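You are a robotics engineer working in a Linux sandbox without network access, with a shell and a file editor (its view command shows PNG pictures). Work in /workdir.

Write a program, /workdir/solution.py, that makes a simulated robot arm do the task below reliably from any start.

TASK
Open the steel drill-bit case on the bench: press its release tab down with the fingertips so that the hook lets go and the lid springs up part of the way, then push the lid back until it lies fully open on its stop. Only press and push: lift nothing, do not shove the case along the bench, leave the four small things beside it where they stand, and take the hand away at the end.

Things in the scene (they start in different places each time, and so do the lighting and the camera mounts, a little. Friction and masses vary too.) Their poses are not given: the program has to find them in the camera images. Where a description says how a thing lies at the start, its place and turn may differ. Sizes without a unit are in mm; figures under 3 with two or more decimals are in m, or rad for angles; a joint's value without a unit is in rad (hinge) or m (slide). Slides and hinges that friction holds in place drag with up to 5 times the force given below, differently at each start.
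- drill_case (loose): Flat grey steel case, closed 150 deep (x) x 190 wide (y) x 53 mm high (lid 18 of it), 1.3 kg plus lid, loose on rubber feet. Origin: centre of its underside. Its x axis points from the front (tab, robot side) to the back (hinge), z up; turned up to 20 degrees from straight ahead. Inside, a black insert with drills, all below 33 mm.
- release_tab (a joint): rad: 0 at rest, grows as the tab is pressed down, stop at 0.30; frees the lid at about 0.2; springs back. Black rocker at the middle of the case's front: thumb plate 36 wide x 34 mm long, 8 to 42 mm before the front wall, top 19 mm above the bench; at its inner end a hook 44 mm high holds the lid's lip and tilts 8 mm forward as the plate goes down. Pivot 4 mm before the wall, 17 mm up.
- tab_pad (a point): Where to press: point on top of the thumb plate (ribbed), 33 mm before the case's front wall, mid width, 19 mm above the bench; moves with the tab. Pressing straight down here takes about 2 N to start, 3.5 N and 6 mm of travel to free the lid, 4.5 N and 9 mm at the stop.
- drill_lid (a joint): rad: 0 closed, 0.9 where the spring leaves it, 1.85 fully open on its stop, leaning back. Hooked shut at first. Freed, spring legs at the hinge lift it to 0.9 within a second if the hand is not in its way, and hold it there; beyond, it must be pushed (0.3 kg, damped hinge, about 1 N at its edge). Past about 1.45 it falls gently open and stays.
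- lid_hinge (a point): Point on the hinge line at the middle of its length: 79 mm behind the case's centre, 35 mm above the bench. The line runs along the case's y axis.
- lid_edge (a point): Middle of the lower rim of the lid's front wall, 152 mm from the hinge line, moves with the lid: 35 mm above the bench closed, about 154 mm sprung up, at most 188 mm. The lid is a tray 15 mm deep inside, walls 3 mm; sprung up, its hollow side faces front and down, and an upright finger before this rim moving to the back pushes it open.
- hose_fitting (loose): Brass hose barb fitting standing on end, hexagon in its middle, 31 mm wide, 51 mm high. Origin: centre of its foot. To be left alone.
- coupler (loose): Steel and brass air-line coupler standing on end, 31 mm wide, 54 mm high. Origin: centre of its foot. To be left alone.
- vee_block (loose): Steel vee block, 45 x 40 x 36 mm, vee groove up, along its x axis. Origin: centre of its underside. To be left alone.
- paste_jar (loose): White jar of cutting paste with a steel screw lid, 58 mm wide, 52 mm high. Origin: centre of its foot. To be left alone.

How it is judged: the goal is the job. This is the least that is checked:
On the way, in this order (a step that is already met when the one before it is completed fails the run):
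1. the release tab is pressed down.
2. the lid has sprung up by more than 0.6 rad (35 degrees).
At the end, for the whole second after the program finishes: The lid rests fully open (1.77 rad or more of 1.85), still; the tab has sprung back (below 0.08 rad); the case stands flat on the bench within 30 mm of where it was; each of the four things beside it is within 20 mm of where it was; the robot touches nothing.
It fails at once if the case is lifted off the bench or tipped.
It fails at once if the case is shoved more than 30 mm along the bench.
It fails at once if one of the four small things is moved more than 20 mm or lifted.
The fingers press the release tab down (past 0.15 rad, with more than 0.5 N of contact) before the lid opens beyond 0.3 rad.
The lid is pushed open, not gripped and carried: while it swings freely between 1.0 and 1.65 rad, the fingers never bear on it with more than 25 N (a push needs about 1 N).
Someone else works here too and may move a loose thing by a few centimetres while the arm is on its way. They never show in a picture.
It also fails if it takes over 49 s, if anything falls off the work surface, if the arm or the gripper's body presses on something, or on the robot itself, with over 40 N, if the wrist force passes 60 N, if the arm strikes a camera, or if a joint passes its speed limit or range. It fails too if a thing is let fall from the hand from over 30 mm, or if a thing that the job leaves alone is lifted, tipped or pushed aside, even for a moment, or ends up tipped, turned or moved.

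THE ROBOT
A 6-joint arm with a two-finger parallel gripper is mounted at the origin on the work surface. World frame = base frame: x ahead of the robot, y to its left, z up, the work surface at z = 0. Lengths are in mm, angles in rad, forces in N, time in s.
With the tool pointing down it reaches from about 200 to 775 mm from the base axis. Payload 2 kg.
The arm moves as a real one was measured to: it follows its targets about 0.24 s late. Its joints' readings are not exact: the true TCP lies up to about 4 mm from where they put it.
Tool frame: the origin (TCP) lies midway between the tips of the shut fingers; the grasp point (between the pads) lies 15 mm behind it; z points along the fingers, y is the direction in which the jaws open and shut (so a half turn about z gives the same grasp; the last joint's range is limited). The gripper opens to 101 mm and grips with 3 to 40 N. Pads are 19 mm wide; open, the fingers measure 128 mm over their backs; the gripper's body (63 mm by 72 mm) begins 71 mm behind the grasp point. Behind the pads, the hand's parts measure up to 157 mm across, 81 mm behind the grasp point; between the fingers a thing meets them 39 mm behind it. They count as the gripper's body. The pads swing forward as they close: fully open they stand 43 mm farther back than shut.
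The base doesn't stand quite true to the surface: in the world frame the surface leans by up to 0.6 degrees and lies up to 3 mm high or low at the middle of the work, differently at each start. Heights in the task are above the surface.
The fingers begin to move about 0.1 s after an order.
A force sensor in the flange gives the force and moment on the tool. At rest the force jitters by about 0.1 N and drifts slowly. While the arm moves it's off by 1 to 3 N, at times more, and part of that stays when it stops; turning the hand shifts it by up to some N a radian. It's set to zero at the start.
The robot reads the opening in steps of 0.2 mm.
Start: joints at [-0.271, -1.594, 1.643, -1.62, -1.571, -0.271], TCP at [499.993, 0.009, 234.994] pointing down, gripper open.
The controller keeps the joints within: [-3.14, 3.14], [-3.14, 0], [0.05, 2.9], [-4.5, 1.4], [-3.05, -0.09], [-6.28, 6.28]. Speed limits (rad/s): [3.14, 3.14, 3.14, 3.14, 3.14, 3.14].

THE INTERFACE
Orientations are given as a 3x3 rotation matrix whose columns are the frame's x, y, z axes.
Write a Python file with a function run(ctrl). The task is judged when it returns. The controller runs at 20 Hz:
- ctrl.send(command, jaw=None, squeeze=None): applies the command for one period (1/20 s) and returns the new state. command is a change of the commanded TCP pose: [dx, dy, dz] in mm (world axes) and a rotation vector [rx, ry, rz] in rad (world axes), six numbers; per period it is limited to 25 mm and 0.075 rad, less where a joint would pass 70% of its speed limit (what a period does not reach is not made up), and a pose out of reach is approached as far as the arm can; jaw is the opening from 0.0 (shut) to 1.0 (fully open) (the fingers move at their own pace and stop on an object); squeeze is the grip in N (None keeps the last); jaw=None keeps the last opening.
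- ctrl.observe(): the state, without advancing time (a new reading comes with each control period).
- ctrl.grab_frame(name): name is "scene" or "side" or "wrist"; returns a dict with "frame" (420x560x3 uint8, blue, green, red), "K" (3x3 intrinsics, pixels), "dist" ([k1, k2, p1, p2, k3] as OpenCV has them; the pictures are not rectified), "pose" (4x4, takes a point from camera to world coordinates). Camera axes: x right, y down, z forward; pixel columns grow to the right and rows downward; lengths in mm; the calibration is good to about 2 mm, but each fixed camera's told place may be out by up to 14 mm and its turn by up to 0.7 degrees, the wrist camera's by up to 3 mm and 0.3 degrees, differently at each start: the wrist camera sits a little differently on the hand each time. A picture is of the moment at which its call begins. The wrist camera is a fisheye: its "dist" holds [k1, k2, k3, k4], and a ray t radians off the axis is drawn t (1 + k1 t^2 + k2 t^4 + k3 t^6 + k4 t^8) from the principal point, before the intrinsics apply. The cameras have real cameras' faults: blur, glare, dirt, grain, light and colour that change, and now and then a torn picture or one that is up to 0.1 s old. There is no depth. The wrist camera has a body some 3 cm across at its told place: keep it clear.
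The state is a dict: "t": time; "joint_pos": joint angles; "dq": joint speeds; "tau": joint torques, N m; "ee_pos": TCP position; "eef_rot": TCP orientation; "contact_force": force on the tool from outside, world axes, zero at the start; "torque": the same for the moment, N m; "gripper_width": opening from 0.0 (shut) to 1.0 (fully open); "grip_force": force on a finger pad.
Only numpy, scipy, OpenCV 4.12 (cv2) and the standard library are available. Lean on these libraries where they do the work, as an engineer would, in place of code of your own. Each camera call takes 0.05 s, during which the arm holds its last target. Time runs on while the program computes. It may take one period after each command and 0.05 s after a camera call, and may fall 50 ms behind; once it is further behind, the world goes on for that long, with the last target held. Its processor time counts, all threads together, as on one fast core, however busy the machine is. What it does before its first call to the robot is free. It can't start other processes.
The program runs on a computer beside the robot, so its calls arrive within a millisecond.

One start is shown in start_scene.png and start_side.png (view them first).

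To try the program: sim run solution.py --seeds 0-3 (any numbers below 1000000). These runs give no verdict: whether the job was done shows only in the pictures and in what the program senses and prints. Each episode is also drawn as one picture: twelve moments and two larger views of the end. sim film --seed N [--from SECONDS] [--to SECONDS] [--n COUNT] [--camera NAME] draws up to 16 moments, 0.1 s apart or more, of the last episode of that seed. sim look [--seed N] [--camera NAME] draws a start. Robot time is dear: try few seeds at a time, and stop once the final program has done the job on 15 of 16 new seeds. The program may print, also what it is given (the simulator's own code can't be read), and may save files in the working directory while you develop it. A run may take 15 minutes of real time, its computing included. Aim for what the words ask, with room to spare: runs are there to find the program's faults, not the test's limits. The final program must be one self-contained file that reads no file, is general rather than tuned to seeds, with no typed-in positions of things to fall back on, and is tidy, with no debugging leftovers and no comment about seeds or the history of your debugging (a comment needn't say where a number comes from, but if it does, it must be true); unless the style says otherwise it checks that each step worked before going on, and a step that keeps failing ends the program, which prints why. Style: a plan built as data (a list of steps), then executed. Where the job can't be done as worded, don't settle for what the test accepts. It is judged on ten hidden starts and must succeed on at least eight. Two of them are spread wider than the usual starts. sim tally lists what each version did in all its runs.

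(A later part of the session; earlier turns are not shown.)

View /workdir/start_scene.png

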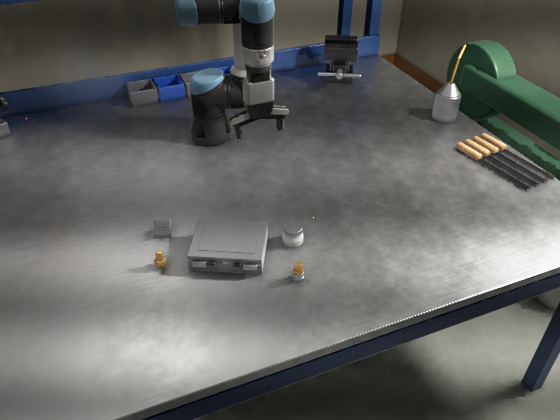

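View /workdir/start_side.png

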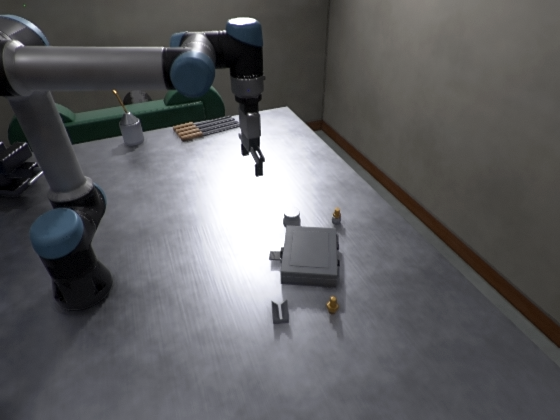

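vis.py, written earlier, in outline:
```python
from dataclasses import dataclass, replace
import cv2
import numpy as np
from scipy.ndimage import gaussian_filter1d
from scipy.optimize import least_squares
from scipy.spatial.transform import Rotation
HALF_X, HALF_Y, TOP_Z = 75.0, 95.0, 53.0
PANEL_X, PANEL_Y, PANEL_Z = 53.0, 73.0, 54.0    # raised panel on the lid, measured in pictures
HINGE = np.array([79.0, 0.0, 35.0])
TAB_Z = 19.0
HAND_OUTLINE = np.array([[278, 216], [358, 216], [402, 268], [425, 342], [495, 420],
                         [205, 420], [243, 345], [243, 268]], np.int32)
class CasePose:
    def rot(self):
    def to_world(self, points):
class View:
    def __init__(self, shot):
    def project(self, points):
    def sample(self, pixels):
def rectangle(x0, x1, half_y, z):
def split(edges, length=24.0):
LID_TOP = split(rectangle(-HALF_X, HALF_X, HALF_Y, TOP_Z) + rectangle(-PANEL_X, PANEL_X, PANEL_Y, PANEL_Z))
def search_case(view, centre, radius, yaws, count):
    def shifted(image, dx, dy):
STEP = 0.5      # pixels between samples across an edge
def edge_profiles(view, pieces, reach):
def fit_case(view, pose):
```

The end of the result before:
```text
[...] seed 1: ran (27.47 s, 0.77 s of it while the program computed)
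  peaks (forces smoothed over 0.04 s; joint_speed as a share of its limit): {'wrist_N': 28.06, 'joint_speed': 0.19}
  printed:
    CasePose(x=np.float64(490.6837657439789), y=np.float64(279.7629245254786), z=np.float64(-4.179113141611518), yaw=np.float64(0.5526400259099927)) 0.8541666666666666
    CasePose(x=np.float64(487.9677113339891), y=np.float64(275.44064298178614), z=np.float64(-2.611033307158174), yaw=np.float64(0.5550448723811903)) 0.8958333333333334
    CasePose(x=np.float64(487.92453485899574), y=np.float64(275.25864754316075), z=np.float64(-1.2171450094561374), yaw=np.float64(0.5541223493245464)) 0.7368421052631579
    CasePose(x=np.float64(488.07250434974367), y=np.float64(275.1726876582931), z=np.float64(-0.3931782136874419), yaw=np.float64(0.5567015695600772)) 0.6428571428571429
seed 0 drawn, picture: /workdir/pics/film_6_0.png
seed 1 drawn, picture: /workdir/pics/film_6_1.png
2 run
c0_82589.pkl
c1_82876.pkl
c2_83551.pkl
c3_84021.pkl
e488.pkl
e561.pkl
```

```bash
cd /workdir; cat > a.py <<'E'
import pickle,numpy as np,cv2
np.set_printoptions(precision=1,suppress=True,linewidth=200)
rows=[]
for n in ('561','488'):
    log,shots=pickle.load(open(f'data/e{n}.pkl','rb'))
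    k=0
    for tag,P,s in log:
        k+=1
        if tag in('press','hold') or (tag=='push' and k%4==0): print(tag,'%.2f'%s['t'],'%.1f'%P[2],np.array(s['ee_pos']),np.array(s['contact_force']))
    p=[s for s in shots if s[0]=='p'];h=[s for s in shots if s[0]=='h'];a=[s for s in shots if s[0]=='a']
    sel=[s for s in shots if s[0] in('survey','z220','z40')]+[p[0],p[-8],p[-4],p[-1],h[3],h[-1]]+[s for s in shots if s[0] in('side','u60','u220','pre')]+[a[0],a[3],a[-1]]+[s for s in shots if s[0][:3]=='end']
    ims=[cv2.putText(cv2.normalize(s[1]['frame'],None,0,255,cv2.NORM_MINMAX),s[0]+' %.1f'%s[2]['t'],(5,410),0,.8,(0,255,0),2) for s in sel]
    ims+=[0*ims[0]]*(20-len(ims))
    cv2.imwrite(f'm{n}.png',np.vstack([np.hstack(ims[i:i+4]) for i in range(0,20,4)]))
E
python3 a.py
```

View /workdir/m561.png

View /workdir/pics/film_6_1.png

```text
press 7.56 34.2 [460.7   0.3  34.2] [-1.   0.2  0.2]
press 7.61 34.2 [460.7   0.3  34.2] [-1.1  0.4  0.1]
press 7.66 34.2 [460.7   0.3  34.2] [-1.   0.7  0. ]
press 7.71 34.2 [460.7   0.3  34.2] [-1.3  0.4  0.2]
press 7.76 33.8 [460.7   0.3  34.2] [-1.   0.6 -0.1]
press 7.86 33.4 [460.7   0.3  34.1] [-1.   0.3  0.3]
press 7.96 33.0 [460.7   0.3  33.8] [-1.3  0.3  0.2]
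press 8.06 32.6 [460.7   0.3  33.5] [-0.8  0.5  0.1]
press 8.16 32.2 [460.7   0.3  33.2] [-1.1  0.5  0.4]
press 8.26 31.8 [460.7   0.3  32.8] [-1.1  0.3  0.8]
press 8.36 31.4 [460.7   0.3  32.4] [-1.8 -0.2  1. ]
press 8.46 31.0 [460.7   0.3  32. ] [-1.7  0.4  1. ]
press 8.56 30.6 [460.7   0.3  31.6] [-1.6  0.7  1.1]
press 8.66 30.2 [460.7   0.3  31.2] [-2.1  0.1  0.4]
press 8.76 29.8 [460.7   0.3  30.8] [-1.5  0.6  0.6]
press 8.86 29.4 [460.7   0.3  30.4] [-1.8  0.4  0.5]
press 8.96 29.0 [460.7   0.3  30. ] [-1.8  0.1  0.7]
press 9.06 28.6 [460.7   0.3  29.6] [-2.6  0.1  0.5]
press 9.16 28.2 [460.7   0.3  29.2] [-2.   0.3  0.6]
press 9.26 27.8 [460.7   0.3  28.8] [-2.5 -0.   1.1]
press 9.36 27.4 [460.7   0.3  28.4] [-1.7  0.7  0.7]
press 9.46 27.0 [460.7   0.3  28. ] [-2.   0.2  0.7]
press 9.56 26.6 [460.7   0.3  27.6] [-1.7  0.3  0.5]
press 9.66 26.2 [460.7   0.3  27.2] [-2.1 -0.6  0.6]
press 9.76 25.8 [460.7   0.3  26.8] [-2.  -0.7  0.6]
press 9.86 25.4 [460.7   0.3  26.4] [-2.3 -0.2  0.7]
press 9.96 25.0 [460.7   0.3  26. ] [-1.9 -0.8  1.3]
press 10.06 24.6 [460.7   0.3  25.6] [-1.7  0.2  1.1]
press 10.16 24.2 [460.7   0.3  25.2] [-1.6  0.4  1.3]
press 10.26 23.8 [460.8   0.3  24.9] [-2.7  0.1  2.6]
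press 10.36 23.4 [460.8   0.3  24.5] [-2.5 -0.4  3. ]
press 10.46 23.0 [460.8   0.3  24.1] [-2.6  0.4  2.7]
press 10.56 22.6 [460.8   0.3  23.7] [-3.2  0.7  2.9]
press 10.66 22.2 [460.8   0.3  23.3] [-2.3 -0.   2.9]
press 10.76 21.8 [460.8   0.3  22.9] [-3.3  0.1  3.2]
press 10.86 21.4 [460.8   0.3  22.5] [-3.1  0.6  3.5]
press 10.96 21.0 [460.8   0.3  22.1] [-3.   0.7  2.6]
press 11.06 20.6 [460.8   0.3  21.7] [-2.8  0.2  2.8]
press 11.16 20.2 [460.8   0.3  21.3] [-3.8  0.6  2.5]
press 11.26 19.8 [460.8   0.3  20.9] [-3.8  0.   2.5]
press 11.36 19.4 [460.8   0.3  20.5] [-4.   0.6  2.3]
press 11.46 19.0 [460.8   0.3  20.1] [-2.8  0.4  2.6]
press 11.56 18.6 [460.8   0.3  19.7] [-3.2  0.8  3. ]
press 11.66 18.2 [460.9   0.3  19.3] [-2.9  0.9  3.3]
press 11.76 17.8 [460.9   0.3  19. ] [-2.5  0.8  3.2]
press 11.86 17.4 [460.9   0.3  18.6] [-1.9  1.2  3.2]
press 11.96 17.0 [461.    0.3  18.2] [-1.   1.1  2.9]
press 12.06 16.6 [461.    0.3  17.8] [-1.1  1.2  2.9]
press 12.16 16.2 [461.    0.3  17.5] [-1.2  1.5  3.2]
press 12.26 15.8 [461.    0.3  17.1] [-1.1  1.7  3.4]
press 12.36 15.4 [461.1   0.3  16.7] [-1.1  1.8  3.7]
press 12.46 15.0 [461.1   0.3  16.4] [-1.3  2.1  3.8]
press 12.56 14.6 [461.2   0.3  16. ] [-0.4  2.2  4.2]
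press 12.66 14.2 [461.2   0.3  15.6] [0.5 2.4 4.9]
press 12.76 13.8 [461.3   0.4  15.3] [0.4 2.5 4.9]
press 12.86 13.4 [461.3   0.4  14.9] [0.5 2.2 4.6]
press 12.96 13.0 [461.4   0.3  14.6] [-0.7  2.   8.1]
hold 13.06 13.0 [461.5   0.3  14.3] [-4.3  2.3 13.5]
hold 13.16 13.0 [461.5   0.3  14.2] [-7.5  2.6 18.1]
hold 13.26 13.0 [461.6   0.3  14.1] [-9.   2.6 20.2]
hold 13.36 13.0 [461.6   0.3  14. ] [-10.3   2.9  21.2]
hold 13.46 13.0 [461.6   0.3  14. ] [-10.6   2.9  21.5]
hold 13.56 13.0 [461.6   0.3  14. ] [-10.9   2.6  22.1]
hold 13.66 13.0 [461.6   0.3  14. ] [-10.5   2.7  22.1]
hold 13.76 13.0 [461.6   0.3  14. ] [-10.9   2.8  22. ]
hold 13.86 13.0 [461.6   0.3  14. ] [-11.1   2.5  21.9]
hold 13.96 13.0 [461.6   0.3  14. ] [-11.2   2.8  22.5]
hold 14.06 13.0 [461.6   0.3  14. ] [-10.9   2.9  22.1]
hold 14.16 13.0 [461.6   0.3  14. ] [-10.7   2.7  22.1]
push 18.36 137.6 [513.1  13.5 136.1] [-2.3 -0.2  0.4]
push 18.56 142.1 [518.6  14.9 137.8] [-3.3  0.2  0.5]
push 18.76 146.3 [529.   17.5 141.6] [-2.2  0.6  0.4]
push 18.96 150.1 [540.6  20.4 145.7] [-3.8 -0.7  1.2]
push 19.16 153.6 [552.8  23.5 149.5] [-4.6  0.   1.2]
push 19.36 156.7 [565.2  26.6 153.1] [-4.7 -1.2 -0.9]
push 19.56 159.5 [577.6  29.8 156.2] [-2.   0.4  1. ]
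push 19.76 161.8 [587.2  32.2 159. ] [-3.  -0.1  0.1]
push 19.96 163.9 [594.9  34.2 161.5] [-3.   0.2  1. ]
push 20.16 165.5 [602.2  36.1 163.5] [-2.1 -0.3 -0.2]
push 20.36 166.7 [609.5  37.9 165.2] [-3.  -0.6 -0.8]
push 20.56 167.6 [616.9  39.8 166.4] [-1.9  0.1 -0.5]
push 20.76 168.1 [624.4  41.7 167.4] [-2.7  0.2  0.2]
push 20.96 168.2 [631.8  43.6 167.9] [-1.7  0.2  0.3]
push 21.16 167.8 [639.3  45.5 168.1] [-2.2  0.2  0.2]
press 8.50 32.6 [399.8 220.2  32.7] [0.9 1.8 1.6]
press 8.55 32.6 [399.8 220.2  32.7] [0.4 1.9 1.7]
press 8.60 32.6 [399.8 220.2  32.6] [0.2 2.  1.3]
press 8.65 32.6 [399.8 220.2  32.6] [0.3 1.8 1.3]
press 8.70 32.2 [399.8 220.2  32.6] [0.1 1.9 1.5]
press 8.80 31.8 [399.8 220.2  32.5] [0.  2.  1.2]
press 8.90 31.4 [399.8 220.2  32.3] [0.2 1.9 2. ]
press 9.00 31.0 [399.8 220.2  32. ] [0.2 1.8 1.5]
press 9.10 30.6 [399.8 220.2  31.6] [0.3 1.6 1.2]
press 9.20 30.2 [399.8 220.2  31.2] [0.6 1.6 1.6]
press 9.30 29.8 [399.8 220.2  30.8] [0.6 2.2 1.5]
press 9.40 29.4 [399.8 220.2  30.4] [0.3 1.9 1. ]
press 9.50 29.0 [399.8 220.2  30. ] [0.8 1.7 1.2]
press 9.60 28.6 [399.8 220.2  29.6] [0.8 2.1 1.6]
press 9.70 28.2 [399.8 220.2  29.2] [0.8 2.1 1.7]
press 9.80 27.8 [399.8 220.2  28.8] [-0.2  1.7  2. ]
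press 9.90 27.4 [399.8 220.2  28.4] [-0.1  1.8  1.3]
press 10.00 27.0 [399.8 220.2  28. ] [0.1 1.7 0.8]
press 10.10 26.6 [399.8 220.2  27.6] [0.2 1.7 0.9]
press 10.20 26.2 [399.8 220.2  27.2] [1.2 1.4 1.5]
press 10.30 25.8 [399.8 220.2  26.8] [0.9 1.4 1. ]
press 10.40 25.4 [399.8 220.2  26.4] [1.  1.7 1.2]
press 10.50 25.0 [399.8 220.2  26. ] [1.1 1.9 1.6]
press 10.60 24.6 [399.8 220.2  25.6] [1.4 1.9 1.1]
press 10.70 24.2 [399.8 220.2  25.2] [1.  1.8 1.2]
press 10.80 23.8 [399.8 220.2  24.8] [1.  1.5 1.2]
press 10.90 23.4 [399.8 220.2  24.4] [1.6 1.8 1.4]
press 11.00 23.0 [399.8 220.2  24. ] [1.3 1.5 0.9]
press 11.10 22.6 [399.8 220.2  23.7] [0.6 1.8 2.8]
press 11.20 22.2 [399.8 220.2  23.3] [0.4 1.3 2.9]
press 11.30 21.8 [399.8 220.2  22.9] [-0.1  1.   2.5]
press 11.40 21.4 [399.8 220.2  22.5] [0.1 1.1 3.3]
press 11.50 21.0 [399.8 220.2  22.1] [0.1 0.8 3.2]
press 11.60 20.6 [399.8 220.2  21.7] [-0.2  1.2  3.2]
press 11.70 20.2 [399.8 220.2  21.3] [-0.6  0.5  3. ]
press 11.80 19.8 [399.8 220.2  20.9] [-0.8  0.6  2.8]
press 11.90 19.4 [399.8 220.2  20.5] [-0.6  0.8  3.2]
press 12.00 19.0 [399.8 220.2  20.1] [-0.2  0.1  2.9]
press 12.10 18.6 [399.8 220.2  19.7] [-0.4  0.6  3.3]
press 12.20 18.2 [399.8 220.2  19.3] [-0.3  1.1  3.1]
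press 12.30 17.8 [399.9 220.3  18.9] [-0.5  1.4  4.3]
press 12.40 17.4 [399.9 220.3  18.6] [-0.5  0.7  4.2]
press 12.50 17.0 [399.9 220.3  18.2] [-0.5  1.5  3.9]
press 12.60 16.6 [399.9 220.3  17.8] [-0.5  1.7  4.9]
press 12.70 16.2 [399.9 220.3  17.4] [-0.5  2.2  5.2]
press 12.80 15.8 [400.  220.3  17. ] [-0.4  2.2  4.8]
press 12.90 15.4 [400.  220.3  16.7] [0.3 2.6 4.6]
press 13.00 15.0 [400.  220.3  16.3] [0.4 1.7 4.8]
press 13.10 14.6 [400.1 220.4  15.9] [0.5 2.2 4.8]
press 13.20 14.2 [400.1 220.4  15.6] [0.1 2.  5.1]
press 13.30 13.8 [400.1 220.4  15.2] [0.7 3.1 5.4]
press 13.40 13.4 [400.2 220.4  14.8] [1.2 2.6 5.6]
press 13.50 13.0 [400.2 220.4  14.5] [1.4 3.4 6. ]
press 13.60 12.6 [400.3 220.5  14.1] [1.9 3.4 5.8]
press 13.70 12.2 [400.3 220.5  13.8] [1.8 3.7 5.5]
press 13.80 11.8 [400.4 220.5  13.5] [-1.1  2.7 11.2]
hold 13.90 11.8 [400.5 220.5  13.3] [-5.5  1.6 17. ]
hold 14.00 11.8 [400.6 220.5  13.1] [-8.3  0.2 21.7]
hold 14.10 11.8 [400.6 220.6  13. ] [-10.5  -0.2  24.1]
hold 14.20 11.8 [400.6 220.6  13. ] [-10.7  -0.5  25. ]
hold 14.30 11.8 [400.6 220.6  13. ] [-11.   -0.9  25.6]
hold 14.40 11.8 [400.6 220.6  13. ] [-11.4  -0.8  25.8]
hold 14.50 11.8 [400.6 220.6  13. ] [-11.5  -0.7  25.6]
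hold 14.60 11.8 [400.6 220.6  13. ] [-11.5  -1.   25.8]
hold 14.70 11.8 [400.6 220.6  13. ] [-11.1  -0.9  25.9]
hold 14.80 11.8 [400.6 220.6  13. ] [-11.7  -0.7  25.7]
hold 14.90 11.8 [400.6 220.6  13. ] [-11.6  -0.7  25.8]
hold 15.00 11.8 [400.6 220.6  13. ] [-11.4  -1.   25.7]
push 19.10 133.7 [445.5 248.7 134.8] [0.7 1.1 0.9]
push 19.30 138.3 [447.2 249.7 134.9] [0.4 1.2 0.1]
push 19.50 142.6 [454.8 254.4 138.1] [-0.2  1.6  1.3]
push 19.70 146.6 [464.6 260.5 142.1] [-0.7  0.6  0.9]
push 19.90 150.3 [475.1 267.  146.1] [-1.1  0.8  1.5]
push 20.10 153.6 [485.9 273.7 149.8] [-1.   1.4  0.4]
push 20.30 156.6 [496.8 280.5 153.2] [-0.9  1.   0.1]
push 20.50 159.1 [506.7 286.7 156.1] [-0.2  1.1  1.1]
push 20.70 161.3 [514.  291.3 158.7] [-0.1  1.1  2.1]
push 20.90 163.2 [520.5 295.3 160.9] [ 0.1  0.3 -0.3]
push 21.10 164.6 [526.9 299.3 162.8] [ 0.5  0.8 -0.2]
push 21.30 165.7 [533.3 303.3 164.3] [0.3 2.1 0.6]
push 21.50 166.3 [539.9 307.4 165.4] [-0.3  1.9  0.8]
push 21.70 166.6 [546.4 311.5 166.2] [-0.3  1.3  0.8]
push 21.90 166.5 [553.  315.5 166.5] [-0.5  1.1  1.3]
```

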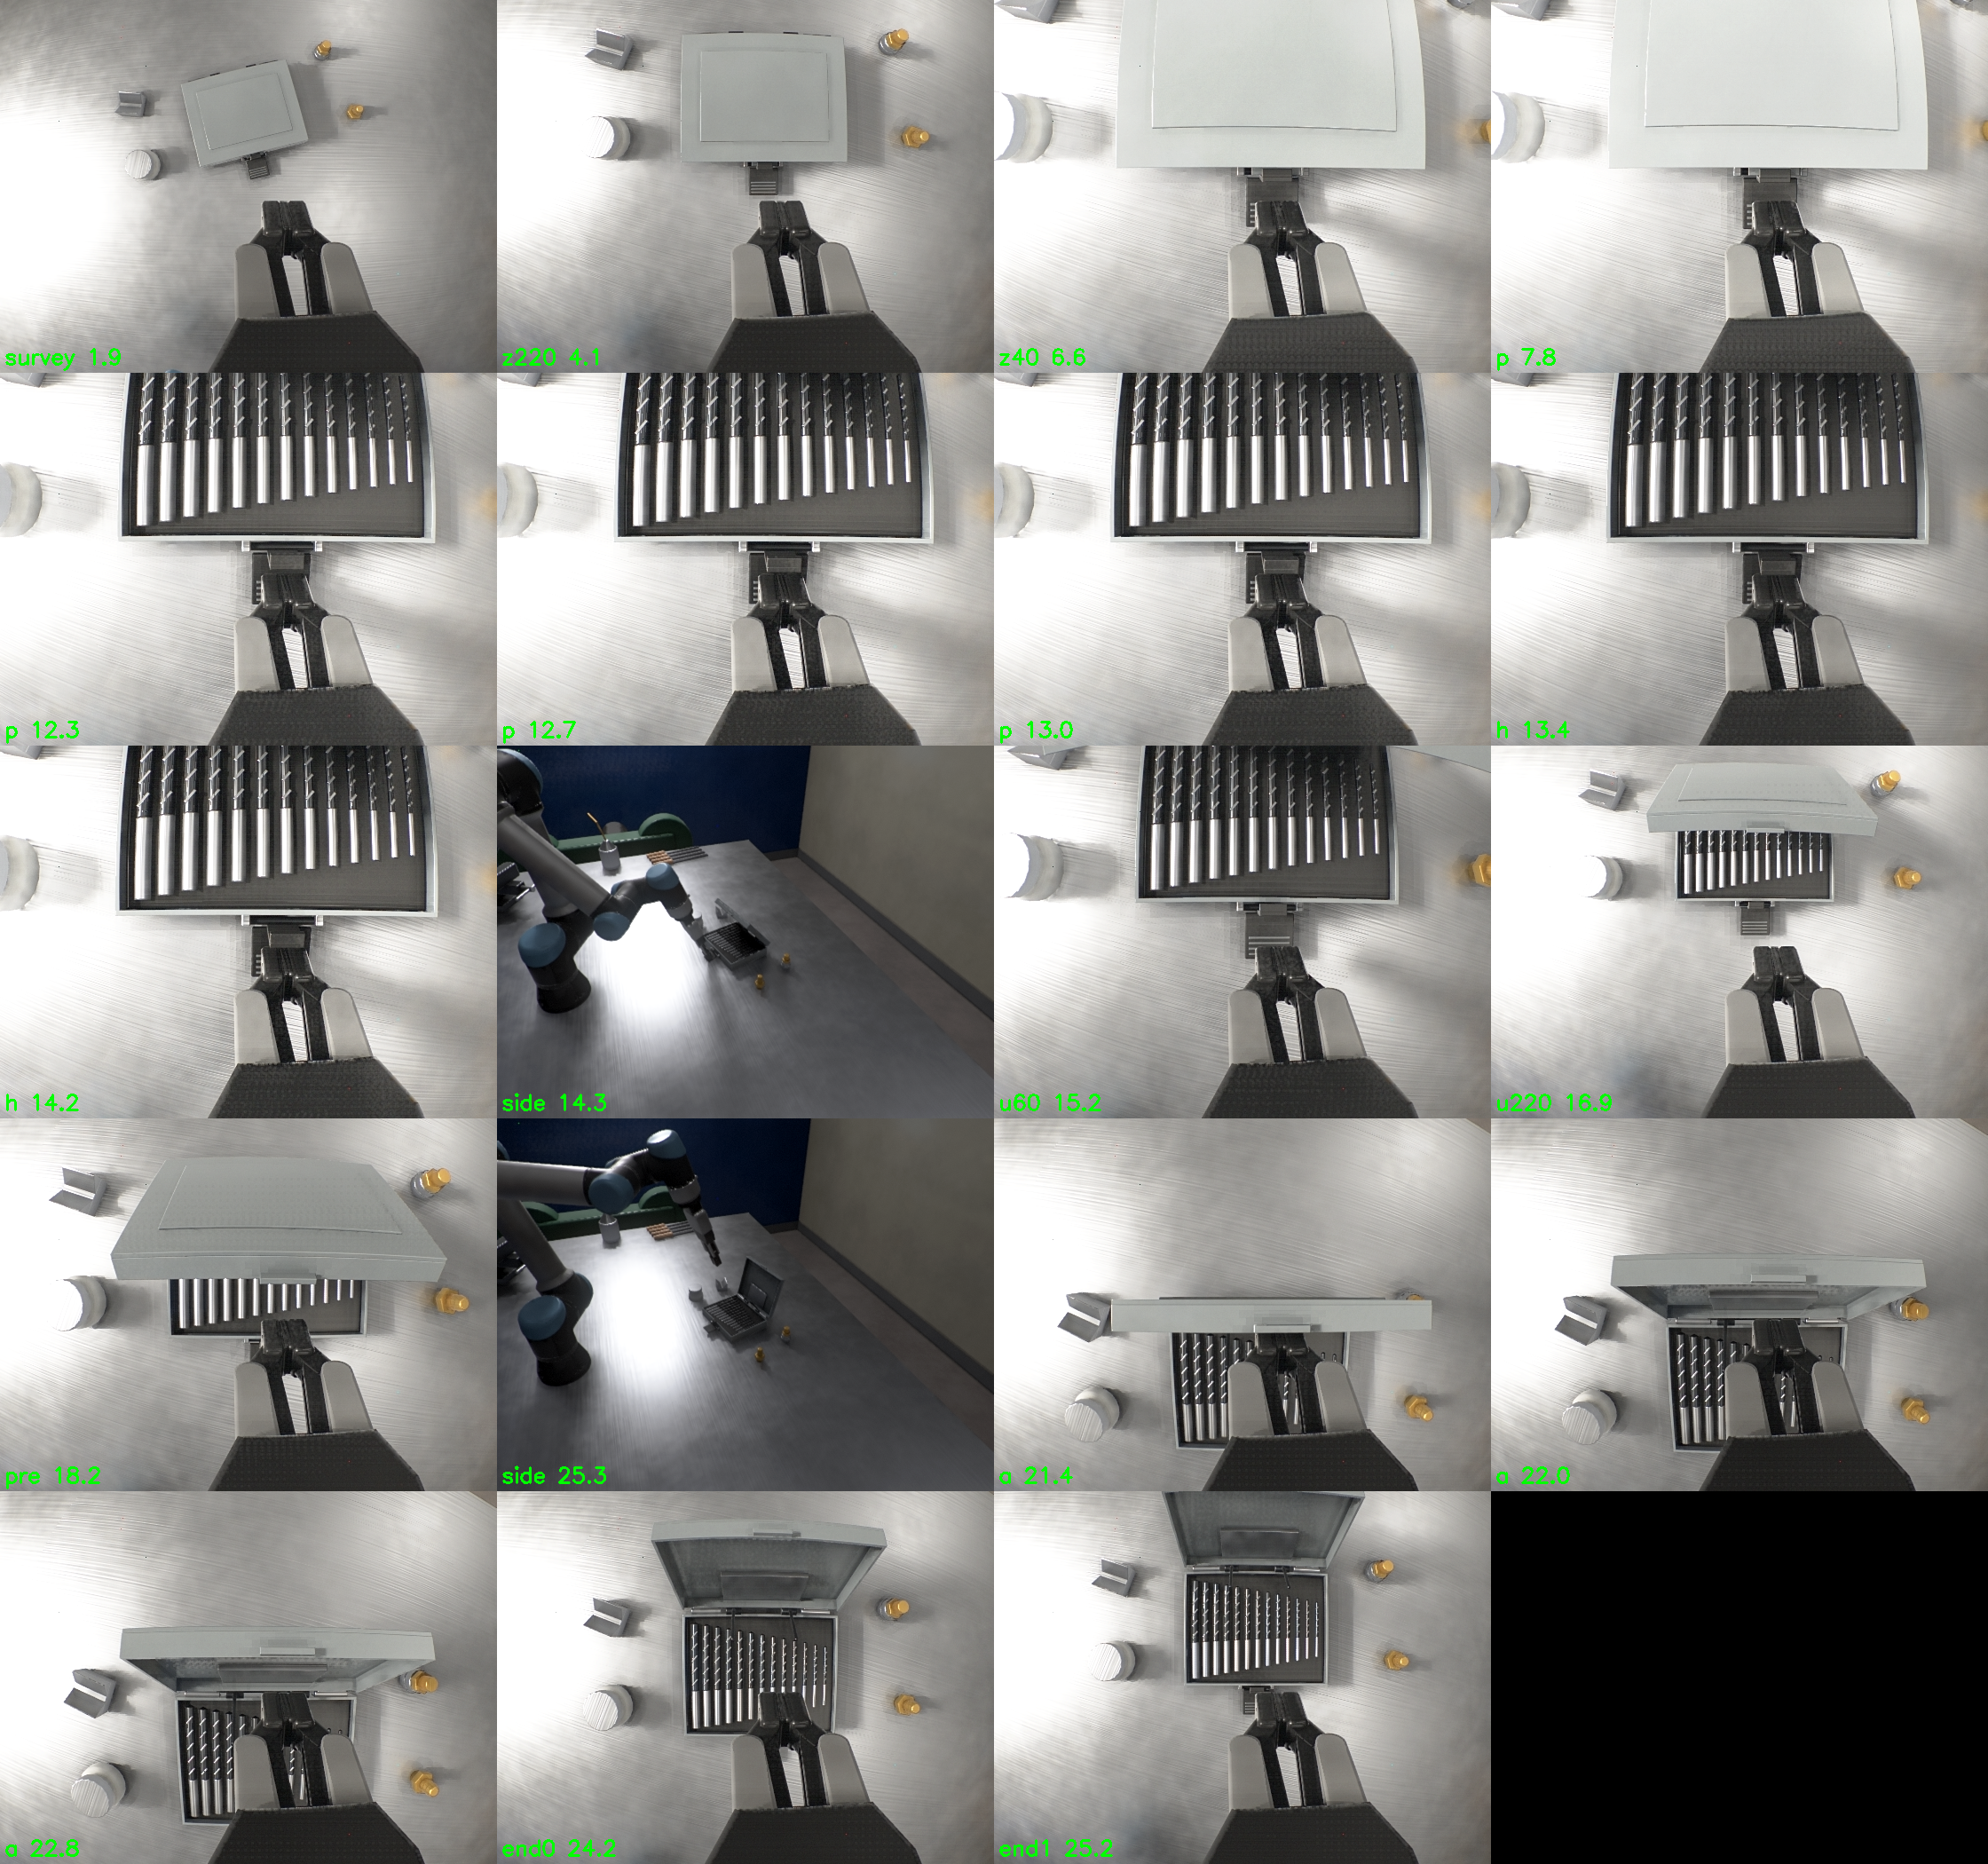

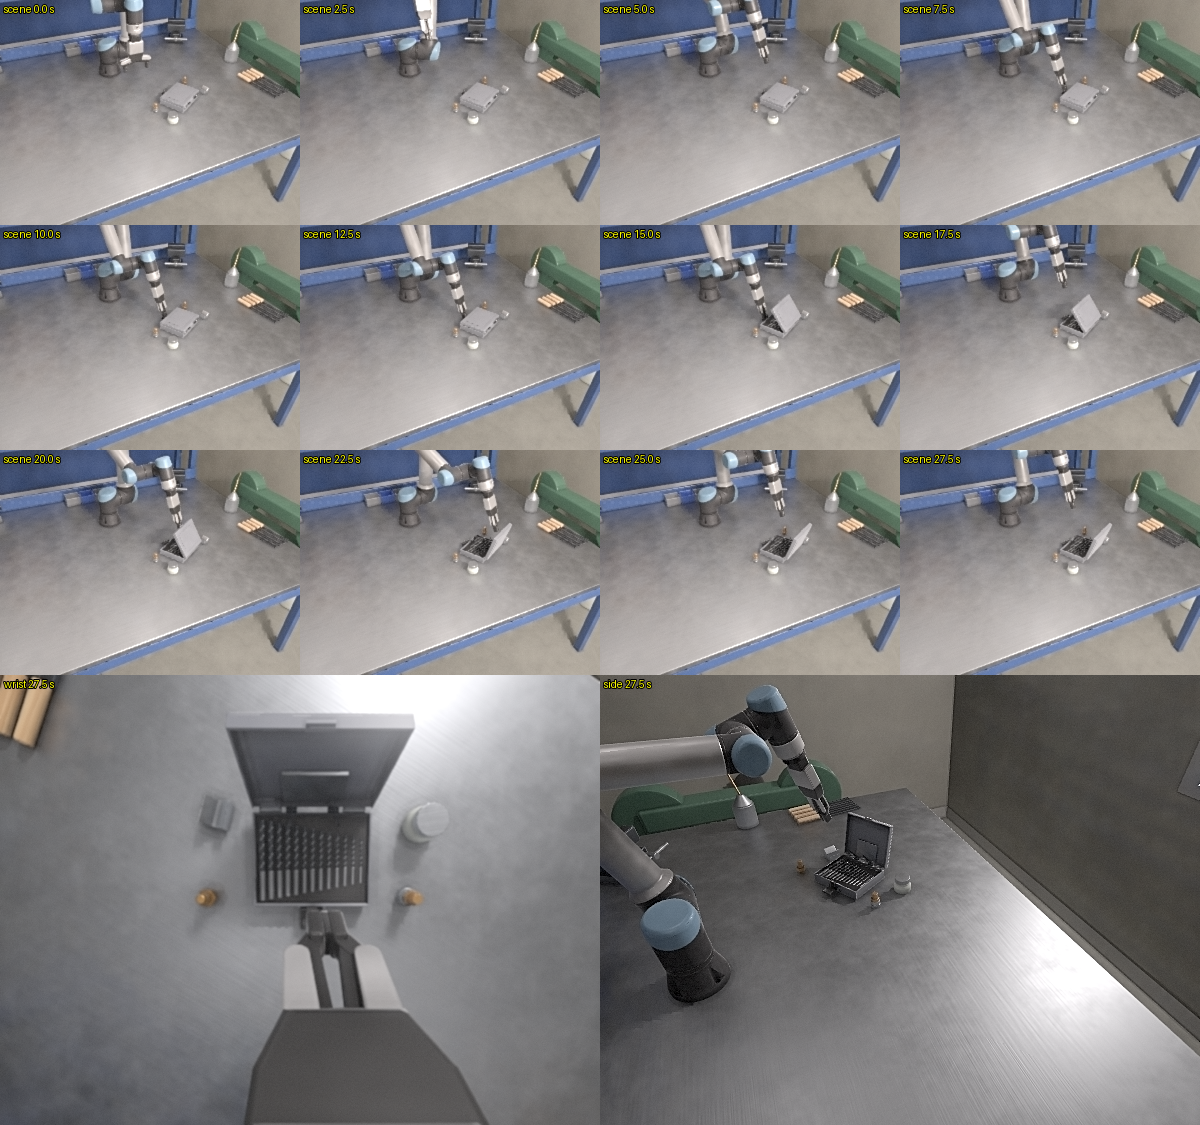

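```bash
cd /workdir; cat > a2.py <<'E'
import pickle
from vis import *
np.set_printoptions(precision=2,suppress=True,linewidth=200)
def lid(points,angle):
    return (points-HINGE)@Rotation.from_euler('y',angle).as_matrix().T+HINGE
a,b=np.array([-75,-95,35.]),np.array([-75,95,35.]);up=np.array([0,0,18.]);bk=np.array([100,0,0.])
E=split([(a,b),(a+up,b+up),(a,a+up),(b,b+up),(a,a+bk),(b,b+bk),(a+up,a+up+bk),(b+up,b+up+bk)])
ims=[]
for n in ('561','488'):
    log,shots=pickle.load(open(f'data/e{n}.pkl','rb'))
    c=CasePose(**[s for s in shots if s[0]=='case'][0][1])
    gx,gy=np.meshgrid(np.arange(-65,-10,1.),np.arange(-80,81,1.))
    G=c.to_world(np.dstack([gx,gy,0*gx+53]))
    ref=None
    for nm,f,s in shots:
        if nm=='p':
            v=View(f);im,u=v.sample(v.project(G));g=im.mean(2)
            if ref is None: ref=g
            d=g-ref
            print('%.2f %.1f'%(s['t'],s['ee_pos'][2]),'%.1f'%s['contact_force'][2],'%.3f %.3f'%(d.std(),np.abs(np.diff(cv2.blur(g,(5,1))[::2],axis=0)).mean()),u.mean())
    for nm,f,s in shots:
        if nm in('u220','pre','end0','a'):
            v=View(f);A=np.arange(.5,2,.005);sc=[]
            for t in A:
                o,st,nn,seen=edge_profiles(v,c.to_world(lid(E,t)),9.)
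                w=np.exp(-.5*(o/2.)**2)
                sc.append(((np.log1p(st)*w).max(1)*seen).sum()/len(E))
            sc=np.array(sc);t=A[sc.argmax()];print(nm,'%.3f %.2f second %.2f'%(t,sc.max(),sc[abs(A-t)>.05].max()))
            if nm!='a':
                im=cv2.resize(cv2.normalize(f['frame'],None,0,255,cv2.NORM_MINMAX)[:280,60:520],None,fx=1.5,fy=1.5)
                for u in v.project(c.to_world(lid(E,t))).mean(1): cv2.circle(im,tuple(np.round(((u-[60,0])+.5)*1.5-.5).astype(int).tolist()),2,(0,0,255),-1)
                ims.append(im)
cv2.imwrite('m.png',np.vstack([np.hstack(ims[:3]),np.hstack(ims[3:])]))
E
python3 a2.py
```

View /workdir/m.png

```text
7.81 34.2 -0.1 0.000 0.004 1.0
7.91 34.0 0.2 0.004 0.004 1.0
8.01 33.7 0.5 0.008 0.003 1.0
8.11 33.3 0.3 0.007 0.004 1.0
8.21 33.0 1.0 0.008 0.004 1.0
8.31 32.6 1.1 0.012 0.005 1.0
8.41 32.2 1.0 0.015 0.006 1.0
8.51 31.8 0.7 0.015 0.005 1.0
8.61 31.4 0.7 0.013 0.004 1.0
8.71 31.0 0.8 0.013 0.004 1.0
8.81 30.6 0.7 0.012 0.004 1.0
8.91 30.2 0.8 0.012 0.004 1.0
9.01 29.8 0.8 0.012 0.004 1.0
9.11 29.4 0.5 0.011 0.004 1.0
9.21 29.0 0.7 0.012 0.004 1.0
9.31 28.6 1.1 0.012 0.004 1.0
9.41 28.2 0.8 0.009 0.004 1.0
9.51 27.8 0.1 0.009 0.004 1.0
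9.61 27.4 0.6 0.009 0.004 1.0
9.71 27.0 0.3 0.013 0.003 1.0
9.81 26.6 0.9 0.011 0.004 1.0
9.91 26.2 1.2 0.012 0.004 1.0
10.01 25.8 1.0 0.012 0.004 1.0
10.11 25.4 1.4 0.015 0.005 1.0
10.21 25.0 1.8 0.014 0.003 1.0
10.31 24.7 2.4 0.012 0.004 1.0
10.41 24.3 2.8 0.012 0.004 1.0
10.51 23.9 2.8 0.011 0.004 1.0
10.61 23.5 2.7 0.011 0.004 1.0
10.71 23.1 2.9 0.011 0.004 1.0
10.81 22.7 3.4 0.012 0.004 1.0
10.91 22.3 3.2 0.012 0.004 1.0
11.01 21.9 2.6 0.013 0.005 1.0
11.11 21.5 2.5 0.011 0.004 1.0
11.21 21.1 2.3 0.014 0.005 1.0
11.31 20.7 2.2 0.011 0.004 1.0
11.41 20.3 2.5 0.011 0.004 1.0
11.51 19.9 2.3 0.012 0.004 1.0
11.61 19.5 2.9 0.016 0.006 1.0
11.71 19.1 3.2 0.012 0.004 1.0
11.81 18.8 2.9 0.038 0.002 1.0
11.91 18.4 3.3 0.066 0.003 1.0
12.01 18.0 2.6 0.375 0.113 1.0
12.11 17.6 3.4 0.428 0.303 1.0
12.21 17.3 3.5 0.432 0.311 1.0
12.31 16.9 3.8 0.426 0.313 1.0
12.41 16.6 3.7 0.426 0.313 1.0
12.51 16.2 4.1 0.426 0.314 1.0
12.61 15.8 4.4 0.442 0.329 1.0
12.71 15.5 4.6 0.424 0.312 1.0
12.81 15.1 4.7 0.425 0.312 1.0
12.91 14.7 4.9 0.426 0.313 1.0
13.01 14.5 10.9 0.426 0.315 1.0
u220 0.895 2.41 second 1.57
pre 0.895 2.44 second 1.72
a 1.650 1.89 second 1.36
a 1.715 2.37 second 1.22
a 1.815 2.22 second 1.67
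a 1.845 2.44 second 1.59
a 1.845 2.43 second 1.56
a 1.845 2.42 second 1.57
a 1.845 2.42 second 1.55
a 1.845 2.41 second 1.60
end0 1.850 2.45 second 1.65
8.75 32.6 1.6 0.000 0.005 1.0
8.85 32.4 1.6 0.008 0.005 1.0
8.95 32.1 1.4 0.010 0.005 1.0
9.05 31.8 1.2 0.011 0.005 1.0
9.15 31.4 1.7 0.013 0.005 1.0
9.25 31.0 1.5 0.016 0.005 1.0
9.35 30.6 1.5 0.017 0.005 1.0
9.45 30.2 1.5 0.019 0.006 1.0
9.55 29.8 1.4 0.019 0.005 1.0
9.65 29.4 1.6 0.020 0.005 1.0
9.75 29.0 2.2 0.019 0.005 1.0
9.85 28.6 1.7 0.020 0.005 1.0
9.95 28.2 1.1 0.021 0.005 1.0
10.05 27.8 1.5 0.021 0.005 1.0
10.15 27.4 1.5 0.021 0.005 1.0
10.25 27.0 1.0 0.022 0.005 1.0
10.35 26.6 1.4 0.021 0.005 1.0
10.45 26.2 1.7 0.021 0.005 1.0
10.55 25.8 1.3 0.020 0.005 1.0
10.65 25.4 1.3 0.020 0.005 1.0
10.75 25.0 1.2 0.020 0.005 1.0
10.85 24.6 1.3 0.023 0.005 1.0
10.95 24.2 1.1 0.023 0.005 1.0
11.05 23.8 1.7 0.025 0.005 1.0
11.15 23.5 2.2 0.024 0.005 1.0
11.25 23.1 2.8 0.024 0.005 1.0
11.35 22.7 2.5 0.025 0.005 1.0
11.45 22.3 3.1 0.025 0.005 1.0
11.55 21.9 3.4 0.025 0.005 1.0
11.65 21.5 3.0 0.026 0.005 1.0
11.75 21.1 2.9 0.027 0.005 1.0
11.85 20.7 3.4 0.026 0.005 1.0
11.95 20.3 3.2 0.026 0.005 1.0
12.05 19.9 3.5 0.026 0.005 1.0
12.15 19.5 3.3 0.025 0.005 1.0
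12.25 19.1 3.7 0.025 0.005 1.0
12.35 18.7 4.0 0.026 0.005 1.0
12.45 18.4 4.6 0.026 0.005 1.0
12.55 18.0 4.7 0.030 0.006 1.0
12.65 17.6 5.1 0.119 0.006 1.0
12.75 17.2 4.9 0.179 0.008 1.0
12.85 16.9 4.9 0.287 0.116 1.0
12.95 16.5 5.1 0.312 0.186 1.0
13.05 16.1 5.1 0.307 0.193 1.0
13.15 15.7 5.0 0.309 0.193 1.0
13.25 15.4 5.2 0.309 0.194 1.0
13.35 15.0 5.5 0.308 0.192 1.0
13.45 14.7 5.7 0.309 0.194 1.0
13.55 14.3 5.6 0.309 0.193 1.0
13.65 14.0 5.5 0.308 0.193 1.0
13.75 13.6 8.7 0.308 0.192 1.0
13.85 13.4 13.9 0.308 0.192 1.0
u220 0.895 2.58 second 1.56
pre 0.895 2.94 second 1.94
a 1.675 2.41 second 1.28
a 1.855 2.37 second 1.55
a 1.855 2.45 second 1.55
a 1.855 2.42 second 1.58
a 1.855 2.44 second 1.57
a 1.855 2.45 second 1.62
a 1.855 2.47 second 1.57
a 1.855 2.48 second 1.59
end0 1.850 2.72 second 1.92
```

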